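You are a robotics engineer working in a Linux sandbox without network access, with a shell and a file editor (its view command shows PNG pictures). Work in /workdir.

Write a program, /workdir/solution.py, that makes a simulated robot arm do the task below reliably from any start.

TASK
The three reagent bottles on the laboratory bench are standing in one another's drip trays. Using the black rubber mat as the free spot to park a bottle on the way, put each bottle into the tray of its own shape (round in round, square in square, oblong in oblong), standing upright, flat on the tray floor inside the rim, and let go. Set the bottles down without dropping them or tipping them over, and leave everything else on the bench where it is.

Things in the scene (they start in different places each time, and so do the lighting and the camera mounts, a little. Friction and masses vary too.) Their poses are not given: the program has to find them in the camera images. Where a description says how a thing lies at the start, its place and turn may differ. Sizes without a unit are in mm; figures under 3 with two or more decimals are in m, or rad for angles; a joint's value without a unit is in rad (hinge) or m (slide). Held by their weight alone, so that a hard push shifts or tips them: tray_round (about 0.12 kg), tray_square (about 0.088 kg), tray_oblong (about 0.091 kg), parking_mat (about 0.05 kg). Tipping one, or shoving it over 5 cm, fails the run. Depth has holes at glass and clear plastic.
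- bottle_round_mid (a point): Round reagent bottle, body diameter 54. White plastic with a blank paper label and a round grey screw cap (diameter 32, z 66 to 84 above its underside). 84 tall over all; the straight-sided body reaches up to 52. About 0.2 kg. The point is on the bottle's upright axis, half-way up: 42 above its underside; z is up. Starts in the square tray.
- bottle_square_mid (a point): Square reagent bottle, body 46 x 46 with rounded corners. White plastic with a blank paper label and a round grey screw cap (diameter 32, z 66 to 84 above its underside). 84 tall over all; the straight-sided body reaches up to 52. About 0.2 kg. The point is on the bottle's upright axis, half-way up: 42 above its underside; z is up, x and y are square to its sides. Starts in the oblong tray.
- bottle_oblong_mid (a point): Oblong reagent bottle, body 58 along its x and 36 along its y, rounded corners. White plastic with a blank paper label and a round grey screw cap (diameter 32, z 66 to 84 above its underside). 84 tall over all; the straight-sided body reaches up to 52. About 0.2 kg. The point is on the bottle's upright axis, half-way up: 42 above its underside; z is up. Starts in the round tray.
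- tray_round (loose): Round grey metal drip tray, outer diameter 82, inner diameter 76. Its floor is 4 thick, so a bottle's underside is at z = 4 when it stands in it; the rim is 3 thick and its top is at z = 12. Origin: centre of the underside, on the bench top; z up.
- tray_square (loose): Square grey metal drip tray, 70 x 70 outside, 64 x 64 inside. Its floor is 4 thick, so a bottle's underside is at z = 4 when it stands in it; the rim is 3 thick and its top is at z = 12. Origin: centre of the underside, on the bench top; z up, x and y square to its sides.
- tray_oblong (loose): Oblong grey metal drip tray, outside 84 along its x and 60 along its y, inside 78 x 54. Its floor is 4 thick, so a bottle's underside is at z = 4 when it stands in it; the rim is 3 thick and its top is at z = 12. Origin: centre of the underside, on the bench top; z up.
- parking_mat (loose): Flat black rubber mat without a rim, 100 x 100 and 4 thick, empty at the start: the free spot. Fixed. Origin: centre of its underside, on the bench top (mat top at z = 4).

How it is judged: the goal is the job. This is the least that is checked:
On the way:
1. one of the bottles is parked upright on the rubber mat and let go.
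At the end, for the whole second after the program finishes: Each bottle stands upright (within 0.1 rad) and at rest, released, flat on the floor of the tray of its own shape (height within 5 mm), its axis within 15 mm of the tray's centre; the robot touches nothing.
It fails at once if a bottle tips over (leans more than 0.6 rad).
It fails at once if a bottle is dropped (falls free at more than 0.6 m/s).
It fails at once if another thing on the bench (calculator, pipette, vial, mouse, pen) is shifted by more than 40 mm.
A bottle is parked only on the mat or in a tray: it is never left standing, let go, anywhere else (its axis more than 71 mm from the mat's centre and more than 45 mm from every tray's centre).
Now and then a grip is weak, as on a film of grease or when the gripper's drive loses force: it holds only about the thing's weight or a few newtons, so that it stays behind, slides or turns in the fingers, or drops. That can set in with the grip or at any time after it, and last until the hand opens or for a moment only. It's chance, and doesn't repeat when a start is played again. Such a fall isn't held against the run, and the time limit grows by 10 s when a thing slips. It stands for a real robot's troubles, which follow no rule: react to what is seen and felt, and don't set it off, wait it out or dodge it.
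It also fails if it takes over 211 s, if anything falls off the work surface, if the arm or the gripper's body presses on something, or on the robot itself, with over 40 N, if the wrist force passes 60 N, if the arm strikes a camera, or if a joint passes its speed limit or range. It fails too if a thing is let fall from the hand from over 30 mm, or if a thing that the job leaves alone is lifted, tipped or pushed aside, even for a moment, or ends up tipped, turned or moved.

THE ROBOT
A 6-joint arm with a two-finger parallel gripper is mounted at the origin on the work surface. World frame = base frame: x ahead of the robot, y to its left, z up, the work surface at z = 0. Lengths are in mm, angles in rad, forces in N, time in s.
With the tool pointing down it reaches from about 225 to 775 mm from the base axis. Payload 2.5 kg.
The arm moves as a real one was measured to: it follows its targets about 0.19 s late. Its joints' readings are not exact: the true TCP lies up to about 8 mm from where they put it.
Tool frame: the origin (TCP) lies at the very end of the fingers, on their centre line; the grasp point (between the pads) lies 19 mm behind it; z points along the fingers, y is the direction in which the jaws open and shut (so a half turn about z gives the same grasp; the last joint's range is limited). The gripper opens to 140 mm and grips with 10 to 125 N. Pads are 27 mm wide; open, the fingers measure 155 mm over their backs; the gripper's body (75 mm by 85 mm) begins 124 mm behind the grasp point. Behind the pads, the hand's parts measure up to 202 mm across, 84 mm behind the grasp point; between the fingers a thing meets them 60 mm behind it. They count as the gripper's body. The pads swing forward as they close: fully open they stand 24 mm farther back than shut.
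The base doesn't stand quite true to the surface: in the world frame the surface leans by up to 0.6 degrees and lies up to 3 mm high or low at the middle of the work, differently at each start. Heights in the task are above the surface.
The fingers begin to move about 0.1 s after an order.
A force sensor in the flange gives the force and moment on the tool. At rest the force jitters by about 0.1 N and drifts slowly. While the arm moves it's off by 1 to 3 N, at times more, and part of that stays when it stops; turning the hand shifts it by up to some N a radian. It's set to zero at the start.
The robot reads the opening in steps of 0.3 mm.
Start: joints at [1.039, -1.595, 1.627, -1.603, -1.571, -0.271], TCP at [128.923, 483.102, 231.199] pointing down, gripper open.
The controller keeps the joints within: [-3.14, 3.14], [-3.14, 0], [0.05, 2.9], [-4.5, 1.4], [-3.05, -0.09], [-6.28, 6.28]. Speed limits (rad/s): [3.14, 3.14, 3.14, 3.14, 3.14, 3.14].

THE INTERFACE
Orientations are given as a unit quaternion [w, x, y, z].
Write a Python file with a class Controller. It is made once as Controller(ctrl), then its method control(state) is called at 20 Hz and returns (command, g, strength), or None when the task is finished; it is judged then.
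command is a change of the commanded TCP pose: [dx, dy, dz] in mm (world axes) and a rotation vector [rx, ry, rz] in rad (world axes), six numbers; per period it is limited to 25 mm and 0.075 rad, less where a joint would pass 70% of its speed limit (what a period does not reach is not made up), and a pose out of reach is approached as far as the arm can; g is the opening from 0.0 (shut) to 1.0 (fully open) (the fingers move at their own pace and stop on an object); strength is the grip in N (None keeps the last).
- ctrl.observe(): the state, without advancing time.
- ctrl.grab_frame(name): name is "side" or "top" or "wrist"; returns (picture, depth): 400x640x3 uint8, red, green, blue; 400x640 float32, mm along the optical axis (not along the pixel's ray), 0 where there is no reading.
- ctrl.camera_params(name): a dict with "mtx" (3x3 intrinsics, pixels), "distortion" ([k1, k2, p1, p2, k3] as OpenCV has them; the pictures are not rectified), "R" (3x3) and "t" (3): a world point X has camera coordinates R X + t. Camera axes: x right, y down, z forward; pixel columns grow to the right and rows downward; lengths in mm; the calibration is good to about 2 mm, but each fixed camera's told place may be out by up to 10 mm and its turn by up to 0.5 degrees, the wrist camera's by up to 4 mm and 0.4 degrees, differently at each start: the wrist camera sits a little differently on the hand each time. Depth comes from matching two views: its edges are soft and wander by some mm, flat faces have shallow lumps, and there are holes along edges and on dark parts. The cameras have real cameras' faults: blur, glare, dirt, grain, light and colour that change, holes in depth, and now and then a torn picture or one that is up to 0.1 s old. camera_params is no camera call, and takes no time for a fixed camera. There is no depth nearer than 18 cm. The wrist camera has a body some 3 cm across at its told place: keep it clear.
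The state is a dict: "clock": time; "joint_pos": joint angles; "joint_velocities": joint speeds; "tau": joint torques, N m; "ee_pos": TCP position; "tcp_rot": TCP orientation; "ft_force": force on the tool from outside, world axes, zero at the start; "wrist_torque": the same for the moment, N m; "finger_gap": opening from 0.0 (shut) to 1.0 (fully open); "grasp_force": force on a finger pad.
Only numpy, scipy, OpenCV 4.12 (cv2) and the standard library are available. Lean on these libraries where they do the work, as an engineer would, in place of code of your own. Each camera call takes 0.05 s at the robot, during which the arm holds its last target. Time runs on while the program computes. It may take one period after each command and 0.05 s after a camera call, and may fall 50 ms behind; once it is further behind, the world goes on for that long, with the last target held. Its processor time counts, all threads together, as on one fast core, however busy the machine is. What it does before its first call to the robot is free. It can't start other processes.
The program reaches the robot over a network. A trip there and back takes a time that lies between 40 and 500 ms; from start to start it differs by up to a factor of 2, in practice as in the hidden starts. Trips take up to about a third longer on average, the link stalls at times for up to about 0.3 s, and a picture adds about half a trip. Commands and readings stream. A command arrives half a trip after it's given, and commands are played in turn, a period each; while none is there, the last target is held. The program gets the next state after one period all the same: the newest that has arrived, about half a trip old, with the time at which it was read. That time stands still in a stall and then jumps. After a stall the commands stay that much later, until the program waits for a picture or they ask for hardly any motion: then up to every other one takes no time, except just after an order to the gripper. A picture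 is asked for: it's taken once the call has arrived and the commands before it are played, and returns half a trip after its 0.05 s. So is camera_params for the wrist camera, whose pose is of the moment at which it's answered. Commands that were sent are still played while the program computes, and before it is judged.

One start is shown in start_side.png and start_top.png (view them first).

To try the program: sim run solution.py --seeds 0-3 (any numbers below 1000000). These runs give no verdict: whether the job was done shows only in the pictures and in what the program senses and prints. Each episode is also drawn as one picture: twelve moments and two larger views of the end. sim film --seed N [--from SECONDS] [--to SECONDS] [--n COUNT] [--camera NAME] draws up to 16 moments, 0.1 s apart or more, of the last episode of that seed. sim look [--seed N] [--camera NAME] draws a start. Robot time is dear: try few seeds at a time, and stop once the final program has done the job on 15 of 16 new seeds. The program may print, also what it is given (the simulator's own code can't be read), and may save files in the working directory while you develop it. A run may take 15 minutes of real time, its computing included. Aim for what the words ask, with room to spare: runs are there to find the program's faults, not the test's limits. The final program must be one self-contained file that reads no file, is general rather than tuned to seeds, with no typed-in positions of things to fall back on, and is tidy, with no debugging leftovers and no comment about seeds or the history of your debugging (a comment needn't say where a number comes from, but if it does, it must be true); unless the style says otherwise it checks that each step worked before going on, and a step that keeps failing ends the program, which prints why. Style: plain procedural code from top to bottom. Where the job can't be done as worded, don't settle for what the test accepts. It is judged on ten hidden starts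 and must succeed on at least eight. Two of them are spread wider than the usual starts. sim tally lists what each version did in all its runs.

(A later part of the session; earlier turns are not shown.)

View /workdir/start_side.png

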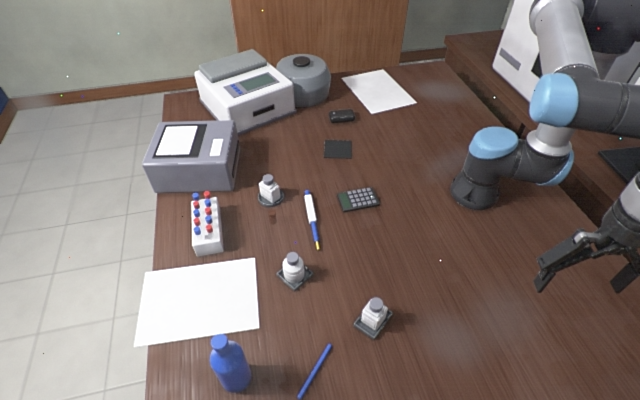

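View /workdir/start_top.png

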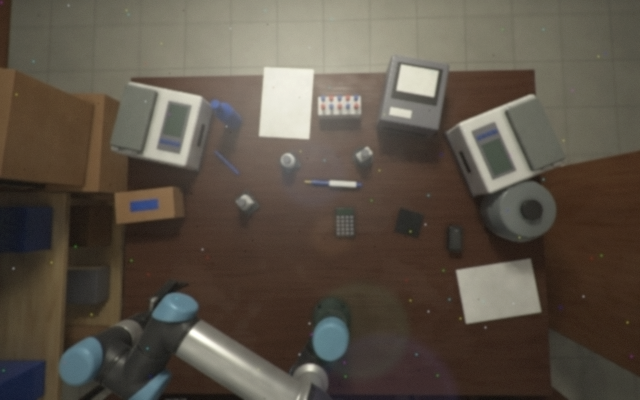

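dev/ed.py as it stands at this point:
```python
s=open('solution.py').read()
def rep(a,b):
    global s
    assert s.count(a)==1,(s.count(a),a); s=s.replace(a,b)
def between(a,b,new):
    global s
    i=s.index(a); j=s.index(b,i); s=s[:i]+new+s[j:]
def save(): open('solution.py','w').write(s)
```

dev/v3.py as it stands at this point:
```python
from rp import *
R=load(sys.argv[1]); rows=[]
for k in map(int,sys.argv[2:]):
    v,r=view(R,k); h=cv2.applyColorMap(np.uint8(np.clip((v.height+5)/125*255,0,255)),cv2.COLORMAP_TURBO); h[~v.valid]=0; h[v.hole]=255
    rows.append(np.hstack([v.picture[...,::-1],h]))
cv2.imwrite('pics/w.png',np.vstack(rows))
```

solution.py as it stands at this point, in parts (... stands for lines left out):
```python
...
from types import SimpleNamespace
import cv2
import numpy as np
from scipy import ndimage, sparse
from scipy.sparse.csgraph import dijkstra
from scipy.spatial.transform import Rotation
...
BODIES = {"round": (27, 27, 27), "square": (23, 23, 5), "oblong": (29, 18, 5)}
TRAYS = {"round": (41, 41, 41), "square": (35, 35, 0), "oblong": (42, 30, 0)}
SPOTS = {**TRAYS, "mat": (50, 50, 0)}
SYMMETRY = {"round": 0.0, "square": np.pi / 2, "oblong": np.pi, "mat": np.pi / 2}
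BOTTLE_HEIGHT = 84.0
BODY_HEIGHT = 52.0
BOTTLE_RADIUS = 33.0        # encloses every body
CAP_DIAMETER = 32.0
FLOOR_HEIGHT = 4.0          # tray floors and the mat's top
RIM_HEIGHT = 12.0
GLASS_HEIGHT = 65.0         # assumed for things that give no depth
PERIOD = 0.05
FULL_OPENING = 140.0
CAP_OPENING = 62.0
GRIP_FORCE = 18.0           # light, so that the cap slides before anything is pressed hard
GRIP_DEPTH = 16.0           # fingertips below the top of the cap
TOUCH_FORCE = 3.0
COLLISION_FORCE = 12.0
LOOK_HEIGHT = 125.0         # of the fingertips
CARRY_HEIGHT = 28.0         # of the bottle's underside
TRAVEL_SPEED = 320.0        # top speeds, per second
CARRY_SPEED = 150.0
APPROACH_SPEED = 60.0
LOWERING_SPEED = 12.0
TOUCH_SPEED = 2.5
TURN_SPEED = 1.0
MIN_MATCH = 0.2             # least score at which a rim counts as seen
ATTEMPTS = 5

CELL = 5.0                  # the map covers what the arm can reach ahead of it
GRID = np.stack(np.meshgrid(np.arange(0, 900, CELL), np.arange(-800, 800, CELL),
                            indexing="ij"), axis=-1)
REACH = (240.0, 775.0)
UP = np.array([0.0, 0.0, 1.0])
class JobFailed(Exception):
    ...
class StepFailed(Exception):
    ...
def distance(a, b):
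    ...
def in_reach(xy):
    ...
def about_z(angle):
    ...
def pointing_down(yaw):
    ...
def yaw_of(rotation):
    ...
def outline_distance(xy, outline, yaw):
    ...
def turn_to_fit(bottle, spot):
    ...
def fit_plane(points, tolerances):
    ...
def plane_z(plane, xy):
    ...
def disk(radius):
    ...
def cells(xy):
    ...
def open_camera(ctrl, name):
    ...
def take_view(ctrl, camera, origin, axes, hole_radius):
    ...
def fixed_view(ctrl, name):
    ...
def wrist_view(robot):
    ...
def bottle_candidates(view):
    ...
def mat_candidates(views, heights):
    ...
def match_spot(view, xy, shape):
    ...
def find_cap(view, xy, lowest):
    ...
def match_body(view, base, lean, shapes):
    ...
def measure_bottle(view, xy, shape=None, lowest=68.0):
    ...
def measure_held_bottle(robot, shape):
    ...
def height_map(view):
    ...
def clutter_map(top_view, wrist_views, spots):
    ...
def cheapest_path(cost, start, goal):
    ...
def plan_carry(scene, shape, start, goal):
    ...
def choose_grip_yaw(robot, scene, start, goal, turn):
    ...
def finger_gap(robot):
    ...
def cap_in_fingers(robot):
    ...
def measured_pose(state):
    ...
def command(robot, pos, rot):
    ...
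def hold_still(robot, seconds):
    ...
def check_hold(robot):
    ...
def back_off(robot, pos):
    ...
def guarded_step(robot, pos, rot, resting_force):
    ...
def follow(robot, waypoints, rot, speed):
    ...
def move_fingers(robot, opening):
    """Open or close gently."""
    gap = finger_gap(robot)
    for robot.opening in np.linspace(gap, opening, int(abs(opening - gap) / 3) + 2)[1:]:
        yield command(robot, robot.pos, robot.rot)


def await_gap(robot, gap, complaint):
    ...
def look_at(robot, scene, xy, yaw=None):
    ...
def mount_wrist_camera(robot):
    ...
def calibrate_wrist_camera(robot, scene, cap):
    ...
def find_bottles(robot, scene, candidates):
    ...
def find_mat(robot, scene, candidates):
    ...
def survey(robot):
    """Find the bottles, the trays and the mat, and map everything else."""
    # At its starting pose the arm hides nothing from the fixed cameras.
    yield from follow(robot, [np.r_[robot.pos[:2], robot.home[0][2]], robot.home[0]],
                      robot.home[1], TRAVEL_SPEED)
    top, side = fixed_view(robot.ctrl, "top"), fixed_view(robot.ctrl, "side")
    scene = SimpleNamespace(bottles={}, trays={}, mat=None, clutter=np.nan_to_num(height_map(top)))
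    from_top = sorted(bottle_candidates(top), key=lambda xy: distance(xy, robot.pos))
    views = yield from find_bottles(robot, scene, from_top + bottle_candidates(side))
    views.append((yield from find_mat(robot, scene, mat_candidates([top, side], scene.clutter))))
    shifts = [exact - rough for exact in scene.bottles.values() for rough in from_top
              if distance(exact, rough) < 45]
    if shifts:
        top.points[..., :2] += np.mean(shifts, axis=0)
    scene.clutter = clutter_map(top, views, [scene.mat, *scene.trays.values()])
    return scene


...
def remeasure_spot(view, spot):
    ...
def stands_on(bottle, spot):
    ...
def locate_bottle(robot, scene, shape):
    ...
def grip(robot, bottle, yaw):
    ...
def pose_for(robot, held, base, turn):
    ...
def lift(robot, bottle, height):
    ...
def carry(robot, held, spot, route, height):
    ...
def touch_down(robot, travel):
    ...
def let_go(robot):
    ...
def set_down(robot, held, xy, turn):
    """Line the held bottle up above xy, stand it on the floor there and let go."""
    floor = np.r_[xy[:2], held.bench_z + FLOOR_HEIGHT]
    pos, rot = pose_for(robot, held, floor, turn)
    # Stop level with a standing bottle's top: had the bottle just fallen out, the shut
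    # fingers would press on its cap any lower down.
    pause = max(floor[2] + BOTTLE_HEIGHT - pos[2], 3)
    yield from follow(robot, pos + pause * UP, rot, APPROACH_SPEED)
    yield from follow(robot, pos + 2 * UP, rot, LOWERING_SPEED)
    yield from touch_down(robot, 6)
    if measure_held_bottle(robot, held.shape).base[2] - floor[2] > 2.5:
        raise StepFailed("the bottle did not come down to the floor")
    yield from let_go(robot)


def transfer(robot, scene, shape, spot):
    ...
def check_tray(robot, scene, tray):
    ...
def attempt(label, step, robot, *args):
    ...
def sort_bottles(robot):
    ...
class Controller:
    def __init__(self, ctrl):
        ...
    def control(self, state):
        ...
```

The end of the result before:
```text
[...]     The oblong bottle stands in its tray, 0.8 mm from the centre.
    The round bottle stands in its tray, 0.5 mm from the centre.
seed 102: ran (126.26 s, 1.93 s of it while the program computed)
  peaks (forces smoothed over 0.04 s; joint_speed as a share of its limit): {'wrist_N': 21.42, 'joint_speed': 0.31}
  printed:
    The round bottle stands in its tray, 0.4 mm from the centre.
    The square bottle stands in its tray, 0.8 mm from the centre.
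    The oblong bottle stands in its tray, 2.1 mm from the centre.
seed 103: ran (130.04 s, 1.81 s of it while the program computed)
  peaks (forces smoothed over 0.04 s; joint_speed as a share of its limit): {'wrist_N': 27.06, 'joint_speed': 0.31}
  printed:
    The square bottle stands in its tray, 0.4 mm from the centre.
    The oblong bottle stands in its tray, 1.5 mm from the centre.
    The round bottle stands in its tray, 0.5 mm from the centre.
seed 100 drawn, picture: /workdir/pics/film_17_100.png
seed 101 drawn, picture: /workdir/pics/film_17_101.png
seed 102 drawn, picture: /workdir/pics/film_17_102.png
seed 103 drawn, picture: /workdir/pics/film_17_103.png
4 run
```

```bash
cd /workdir; sim tally; cat > dev/ends.py <<'E'
import sys,glob,cv2,numpy as np,os
rows=[]
for s in sys.argv[1:]:
    im=cv2.imread(max(glob.glob('pics/film_*_%s.png'%s),key=os.path.getmtime))[675:]
    cv2.putText(im,s,(10,50),0,1,(0,255,255),2); rows.append(im)
cv2.imwrite('pics/w.png',np.vstack(rows))
E
python3 dev/ends.py 100 101 102 103
```

View /workdir/pics/w.png

```text
version 1, dev/p0.py: 2 runs, on seeds 0-1; peak wrist force 0 N, highest fall 0 mm, largest shift of a thing to be left alone 0 mm
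version 2, dev/p1.py: 3 runs, on seeds 0-2; peak wrist force 2 N, highest fall 0 mm, largest shift of a thing to be left alone 0 mm
version 3, dev/logged.py: 2 runs, on seeds 0-1; peak wrist force 16 N, highest fall 6 mm, largest shift of a thing to be left alone 0 mm
version 4, dev/logged.py: 4 runs, on seeds 2-5; peak wrist force 27 N, highest fall 1 mm, largest shift of a thing to be left alone 0 mm
version 5, dev/injected.py: 2 runs, on seeds 6-7; peak wrist force 15 N, highest fall 17 mm, largest shift of a thing to be left alone 0 mm
version 6, solution.py as it stands: 4 runs, on seeds 100-103; peak wrist force 27 N, highest fall 0 mm, largest shift of a thing to be left alone 0 mm
```

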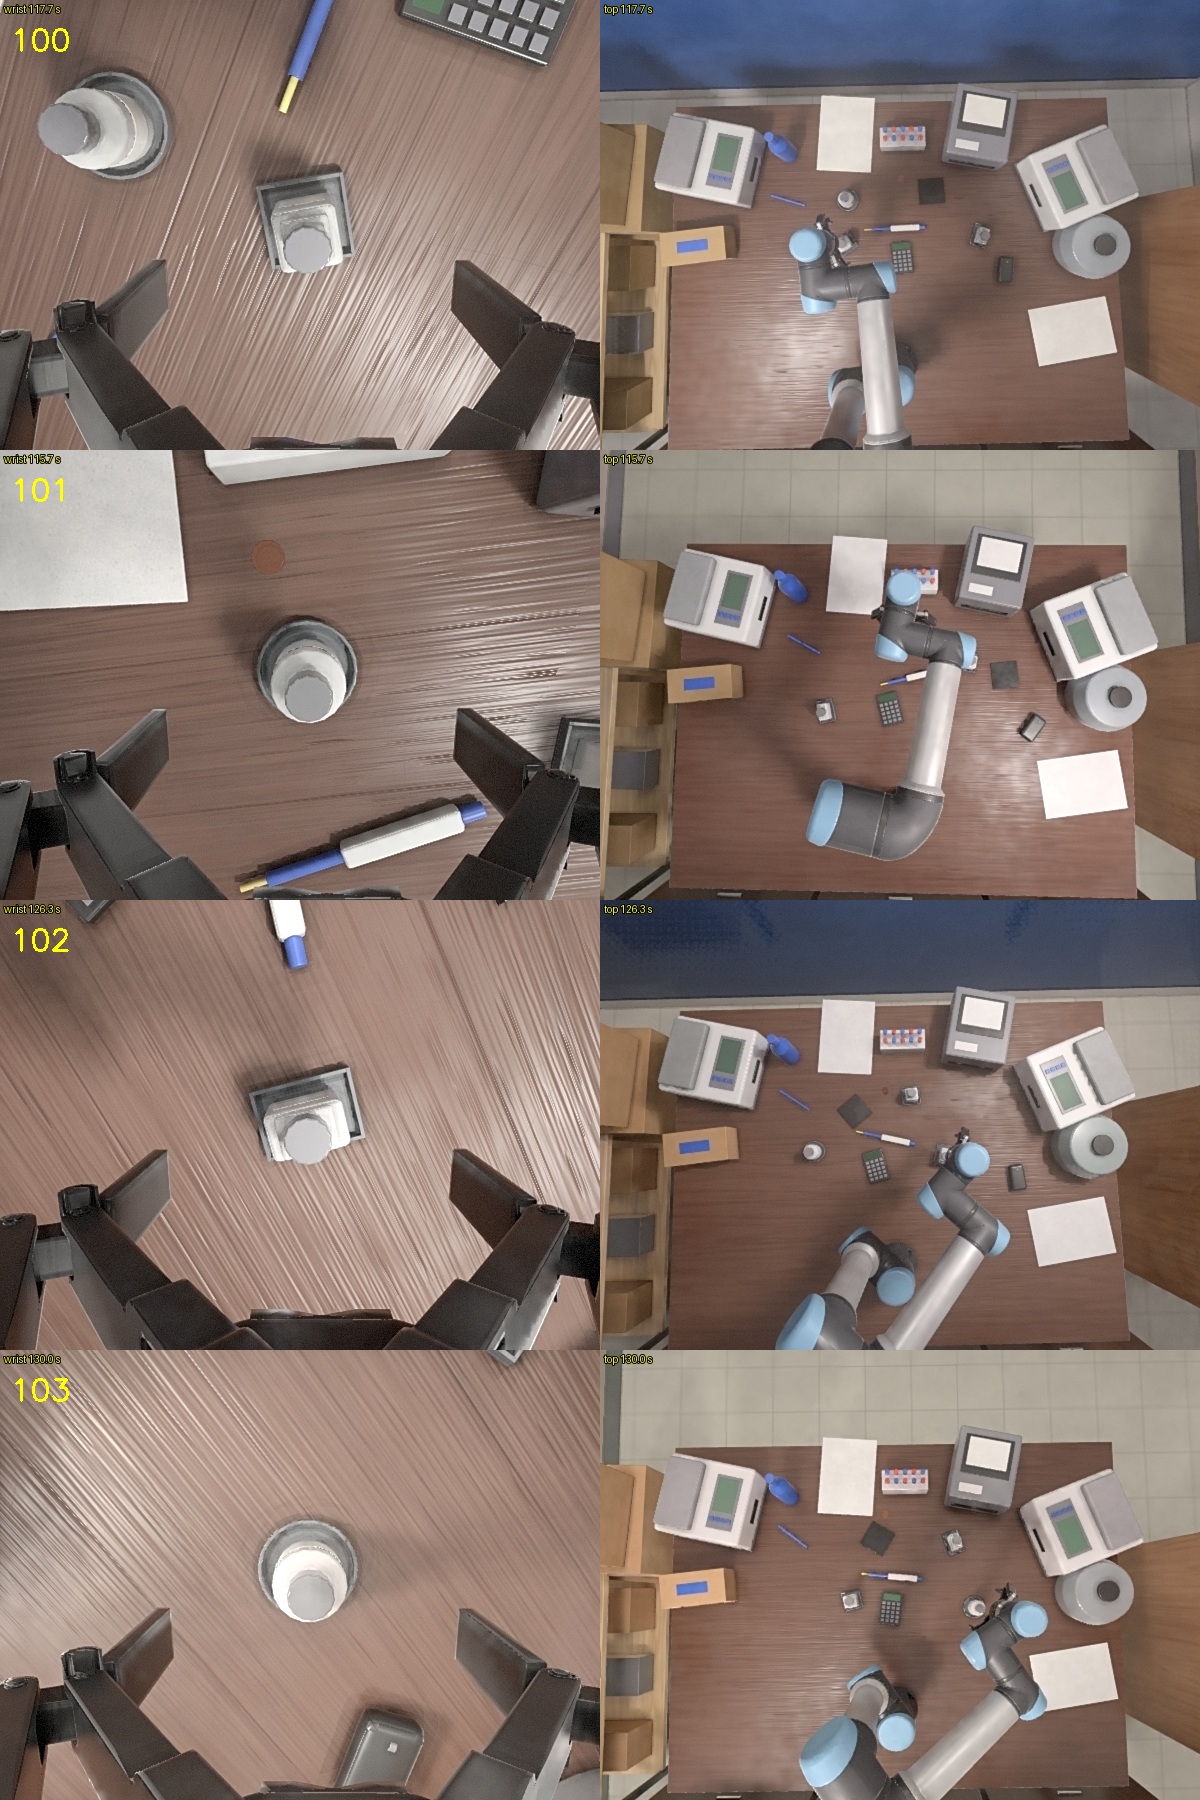

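```bash
cd /workdir; cat > dev/ed4.py <<'E'
from ed import *
rep("TOUCH_SPEED = 2.5","TOUCH_SPEED = 1.5")
rep("pos + 2 * UP, rot, LOWERING_SPEED","pos + 1.5 * UP, rot, LOWERING_SPEED")
rep("touch_down(robot, 6)","touch_down(robot, 4.5)")
rep("# At its starting pose the arm hides nothing from the fixed cameras.","# In its starting pose the arm leaves the fixed cameras a clear view of the work.")
rep("""    for robot.opening in np.linspace(gap, opening, int(abs(opening - gap) / 3) + 2)[1:]:
""","""    for step in np.linspace(gap, opening, int(abs(opening - gap) / 3) + 2)[1:]:
        robot.opening = step
""")
save()
E
python3 dev/ed4.py && sim run solution.py --seeds 200-203
```

```text
seed 200: ran (137.21 s, 1.87 s of it while the program computed)
  peaks (forces smoothed over 0.04 s; joint_speed as a share of its limit): {'wrist_N': 11.77, 'joint_speed': 0.31}
  printed:
    parking the round bottle, at 25.8 s: the grip on the cap is too weak
    The square bottle stands in its tray, 0.3 mm from the centre.
    The oblong bottle stands in its tray, 1.2 mm from the centre.
    The round bottle stands in its tray, 1.2 mm from the centre.
seed 201: ran (124.6 s, 1.75 s of it while the program computed)
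  peaks (forces smoothed over 0.04 s; joint_speed as a share of its limit): {'wrist_N': 12.73, 'joint_speed': 0.3}
  printed:
    The oblong bottle stands in its tray, 2.9 mm from the centre.
    The round bottle stands in its tray, 1.4 mm from the centre.
    The square bottle stands in its tray, 0.7 mm from the centre.
seed 202: ran (123.91 s, 1.82 s of it while the program computed)
  peaks (forces smoothed over 0.04 s; joint_speed as a share of its limit): {'wrist_N': 11.48, 'joint_speed': 0.3}
  printed:
    The round bottle stands in its tray, 0.3 mm from the centre.
    The square bottle stands in its tray, 0.8 mm from the centre.
    The oblong bottle stands in its tray, 1.5 mm from the centre.
seed 203: ran (131.0 s, 1.71 s of it while the program computed)
  peaks (forces smoothed over 0.04 s; joint_speed as a share of its limit): {'wrist_N': 10.14, 'joint_speed': 0.31}
  printed:
    The square bottle stands in its tray, 0.4 mm from the centre.
    The oblong bottle stands in its tray, 1.0 mm from the centre.
    The round bottle stands in its tray, 0.5 mm from the centre.
seed 200 drawn, picture: /workdir/pics/film_21_200.png
seed 201 drawn, picture: /workdir/pics/film_21_201.png
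seed 202 drawn, picture: /workdir/pics/film_21_202.png
seed 203 drawn, picture: /workdir/pics/film_21_203.png
4 run
```

```bash
cd /workdir; sim run solution.py --seeds 204-207; cat > dev/ends.py <<'E'
import sys,glob,cv2,numpy as np,os
T=[]
for s in sys.argv[1:]:
    im=cv2.imread(max(glob.glob('pics/film_*_%s.png'%s),key=os.path.getmtime))[675:]
    t=np.hstack([im[90:390,170:440],cv2.resize(im[130:330,740:1060],None,fx=1.5,fy=1.5,interpolation=cv2.INTER_CUBIC)])
    cv2.putText(t,s,(10,30),0,1,(0,255,255),2); T.append(t)
cv2.imwrite('pics/w.png',np.vstack([np.hstack(T[i:i+2]) for i in range(0,len(T),2)]))
E
python3 dev/ends.py 200 201 202 203 204 205 206 207
```

View /workdir/pics/w.png

```text
seed 204: ran (133.9 s, 1.82 s of it while the program computed)
  peaks (forces smoothed over 0.04 s; joint_speed as a share of its limit): {'wrist_N': 8.92, 'joint_speed': 0.31}
  printed:
    The square bottle stands in its tray, 0.2 mm from the centre.
    placing the oblong bottle, at 82.1 s: the bottle slid in the fingers and was put back
    The oblong bottle stands in its tray, 1.9 mm from the centre.
    The round bottle stands in its tray, 0.7 mm from the centre.
seed 205: ran (132.58 s, 1.77 s of it while the program computed)
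  peaks (forces smoothed over 0.04 s; joint_speed as a share of its limit): {'wrist_N': 10.6, 'joint_speed': 0.31}
  printed:
    The square bottle stands in its tray, 1.6 mm from the centre.
    The oblong bottle stands in its tray, 0.8 mm from the centre.
    The round bottle stands in its tray, 1.3 mm from the centre.
seed 206: ran (134.12 s, 1.76 s of it while the program computed)
  peaks (forces smoothed over 0.04 s; joint_speed as a share of its limit): {'wrist_N': 11.34, 'joint_speed': 0.31}
  printed:
    The square bottle stands in its tray, 0.2 mm from the centre.
    The oblong bottle stands in its tray, 1.3 mm from the centre.
    The round bottle stands in its tray, 0.5 mm from the centre.
seed 207: ran (134.12 s, 1.88 s of it while the program computed)
  peaks (forces smoothed over 0.04 s; joint_speed as a share of its limit): {'wrist_N': 8.16, 'joint_speed': 0.31}
  printed:
    The oblong bottle stands in its tray, 2.1 mm from the centre.
    The round bottle stands in its tray, 1.0 mm from the centre.
    The square bottle stands in its tray, 1.0 mm from the centre.
seed 204 drawn, picture: /workdir/pics/film_25_204.png
seed 205 drawn, picture: /workdir/pics/film_25_205.png
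seed 206 drawn, picture: /workdir/pics/film_25_206.png
seed 207 drawn, picture: /workdir/pics/film_25_207.png
4 run
```

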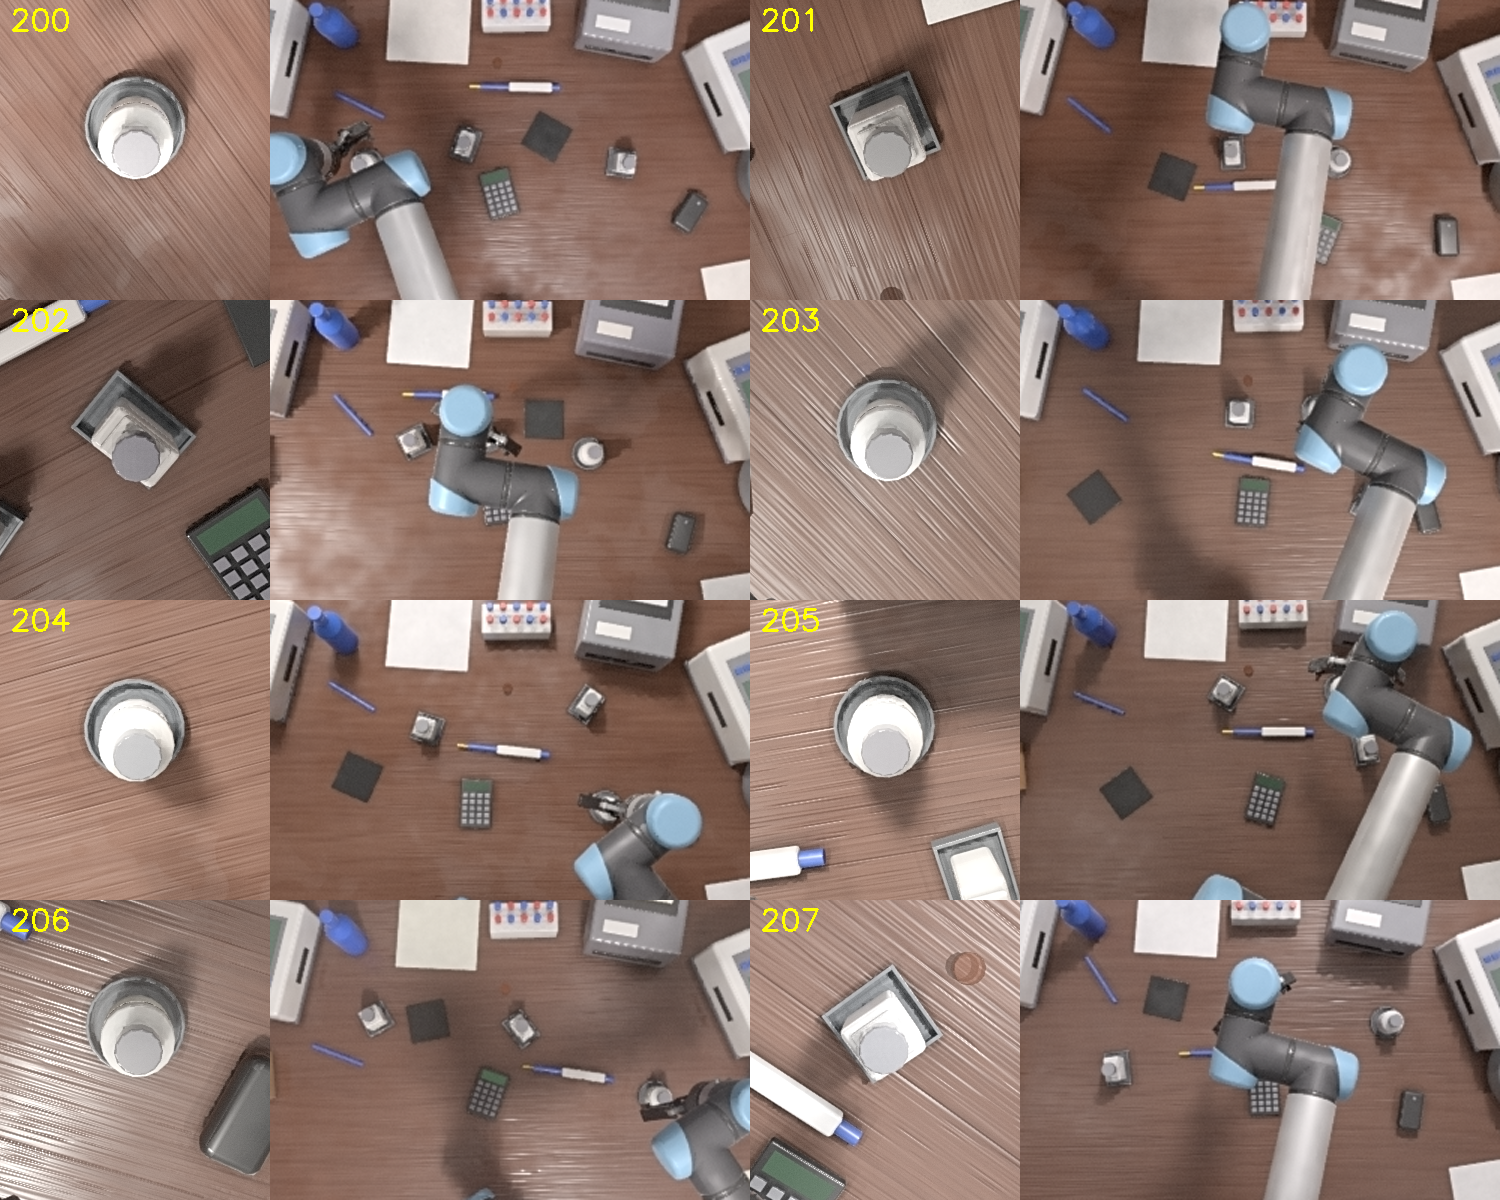

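```bash
cd /workdir; sim tally | tail -2; sim run solution.py --seeds 208-211
```

```text
version 6, solution.py: 4 runs, on seeds 100-103; peak wrist force 27 N, highest fall 0 mm, largest shift of a thing to be left alone 0 mm
version 7, solution.py as it stands: 8 runs, on seeds 200-207; peak wrist force 13 N, highest fall 0 mm, largest shift of a thing to be left alone 0 mm
seed 208: ran (112.12 s, 1.99 s of it while the program computed)
  peaks (forces smoothed over 0.04 s; joint_speed as a share of its limit): {'wrist_N': 7.55, 'joint_speed': 0.31}
  printed:
    The round bottle stands in its tray, 0.2 mm from the centre.
    The square bottle stands in its tray, 1.0 mm from the centre.
    The oblong bottle stands in its tray, 1.5 mm from the centre.
seed 209: ran (133.37 s, 1.88 s of it while the program computed)
  peaks (forces smoothed over 0.04 s; joint_speed as a share of its limit): {'wrist_N': 13.47, 'joint_speed': 0.31}
  printed:
    placing the square bottle, at 49.3 s: the bottle slipped out of the fingers
    The square bottle stands in its tray, 0.4 mm from the centre.
    The oblong bottle stands in its tray, 1.2 mm from the centre.
    The round bottle stands in its tray, 0.3 mm from the centre.
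seed 210: ran (126.23 s, 1.84 s of it while the program computed)
  peaks (forces smoothed over 0.04 s; joint_speed as a share of its limit): {'wrist_N': 9.93, 'joint_speed': 0.31}
  printed:
    The round bottle stands in its tray, 1.0 mm from the centre.
    The square bottle stands in its tray, 1.2 mm from the centre.
    The oblong bottle stands in its tray, 0.3 mm from the centre.
seed 211: ran (121.72 s, 1.88 s of it while the program computed)
  peaks (forces smoothed over 0.04 s; joint_speed as a share of its limit): {'wrist_N': 8.56, 'joint_speed': 0.31}
  printed:
    The oblong bottle stands in its tray, 0.4 mm from the centre.
    The round bottle stands in its tray, 0.7 mm from the centre.
    The square bottle stands in its tray, 0.4 mm from the centre.
seed 208 drawn, picture: /workdir/pics/film_29_208.png
seed 209 drawn, picture: /workdir/pics/film_29_209.png
seed 210 drawn, picture: /workdir/pics/film_29_210.png
seed 211 drawn, picture: /workdir/pics/film_29_211.png
4 run
```

```bash
cd /workdir; sim run solution.py --seeds 212-215; sim tally | tail -1; python3 dev/ends.py 208 209 210 211 212 213 214 215
```

View /workdir/pics/w.png

```text
seed 212: ran (131.13 s, 1.9 s of it while the program computed)
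  peaks (forces smoothed over 0.04 s; joint_speed as a share of its limit): {'wrist_N': 12.46, 'joint_speed': 0.31}
  printed:
    The oblong bottle stands in its tray, 2.2 mm from the centre.
    The round bottle stands in its tray, 0.6 mm from the centre.
    The square bottle stands in its tray, 2.3 mm from the centre.
seed 213: ran (114.77 s, 1.8 s of it while the program computed)
  peaks (forces smoothed over 0.04 s; joint_speed as a share of its limit): {'wrist_N': 7.81, 'joint_speed': 0.31}
  printed:
    The square bottle stands in its tray, 1.2 mm from the centre.
    The oblong bottle stands in its tray, 1.2 mm from the centre.
    The round bottle stands in its tray, 0.3 mm from the centre.
seed 214: ran (160.22 s, 1.98 s of it while the program computed)
  peaks (forces smoothed over 0.04 s; joint_speed as a share of its limit): {'wrist_N': 44.76, 'joint_speed': 0.31}
  printed:
    placing the oblong bottle, at 59.8 s: the bottle slipped out of the fingers
    placing the oblong bottle, at 80.3 s: the hand ran into something
    The oblong bottle stands in its tray, 2.2 mm from the centre.
    The round bottle stands in its tray, 1.1 mm from the centre.
    The square bottle stands in its tray, 0.8 mm from the centre.
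seed 215: ran (142.03 s, 1.78 s of it while the program computed)
  peaks (forces smoothed over 0.04 s; joint_speed as a share of its limit): {'wrist_N': 16.47, 'joint_speed': 0.31}
  printed:
    parking the round bottle, at 25.3 s: the bottle slipped out of the fingers
    The square bottle stands in its tray, 0.9 mm from the centre.
    The oblong bottle stands in its tray, 0.7 mm from the centre.
    placing the round bottle, at 111.9 s: the bottle slipped out of the fingers
    The round bottle stands in its tray, 1.0 mm from the centre.
seed 212 drawn, picture: /workdir/pics/film_33_212.png
seed 213 drawn, picture: /workdir/pics/film_33_213.png
seed 214 drawn, picture: /workdir/pics/film_33_214.png
seed 215 drawn, picture: /workdir/pics/film_33_215.png
4 run
version 7, solution.py as it stands: 16 runs, on seeds 200-215; peak wrist force 45 N, highest fall 1 mm, largest shift of a thing to be left alone 0 mm
```

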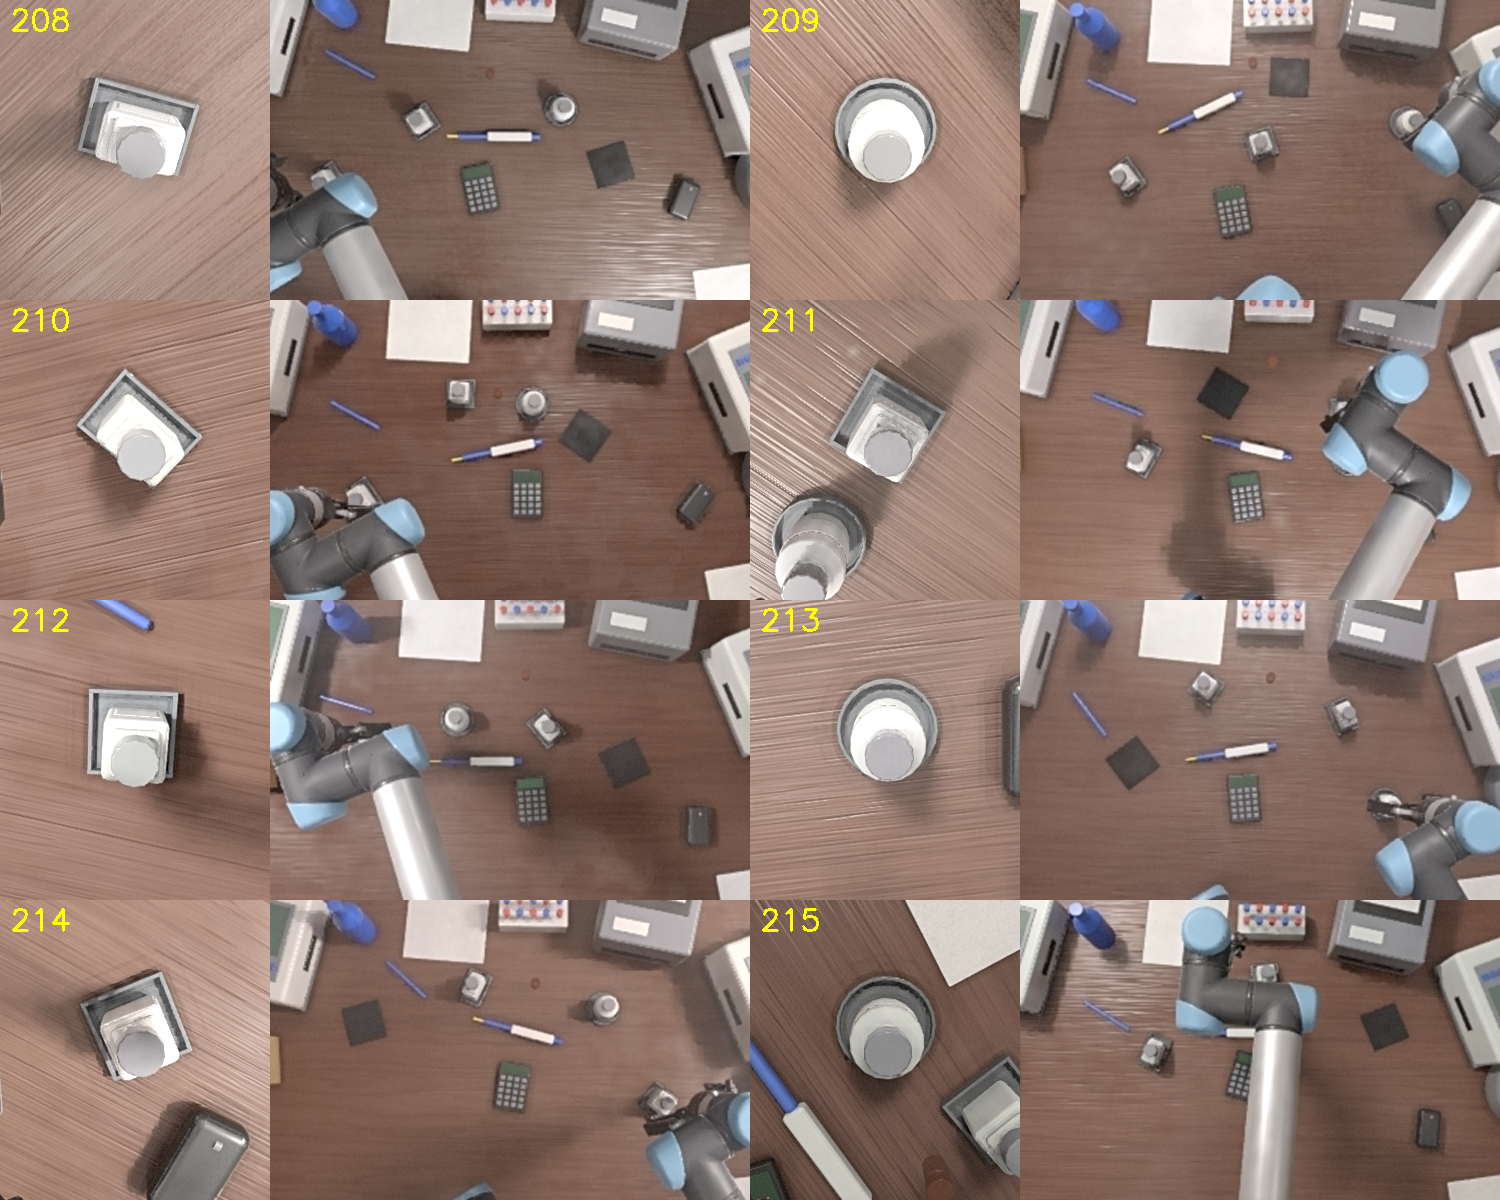

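```bash
cd /workdir; f=$(sim film --seed 214 --from 77.6 --to 80.9 --n 12 --camera wrist | awk '{print $2}'); cp $f pics/k.png; echo $f
```

View /workdir/pics/k.png

```text
/workdir/pics/part_1_214.png
```

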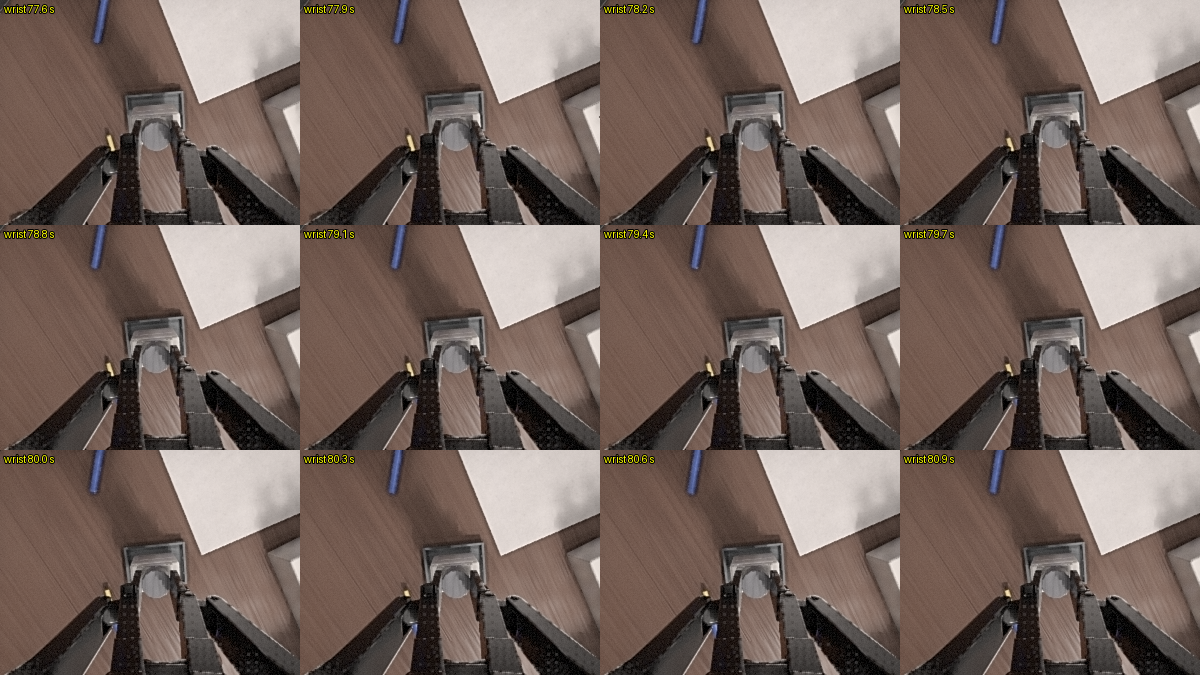

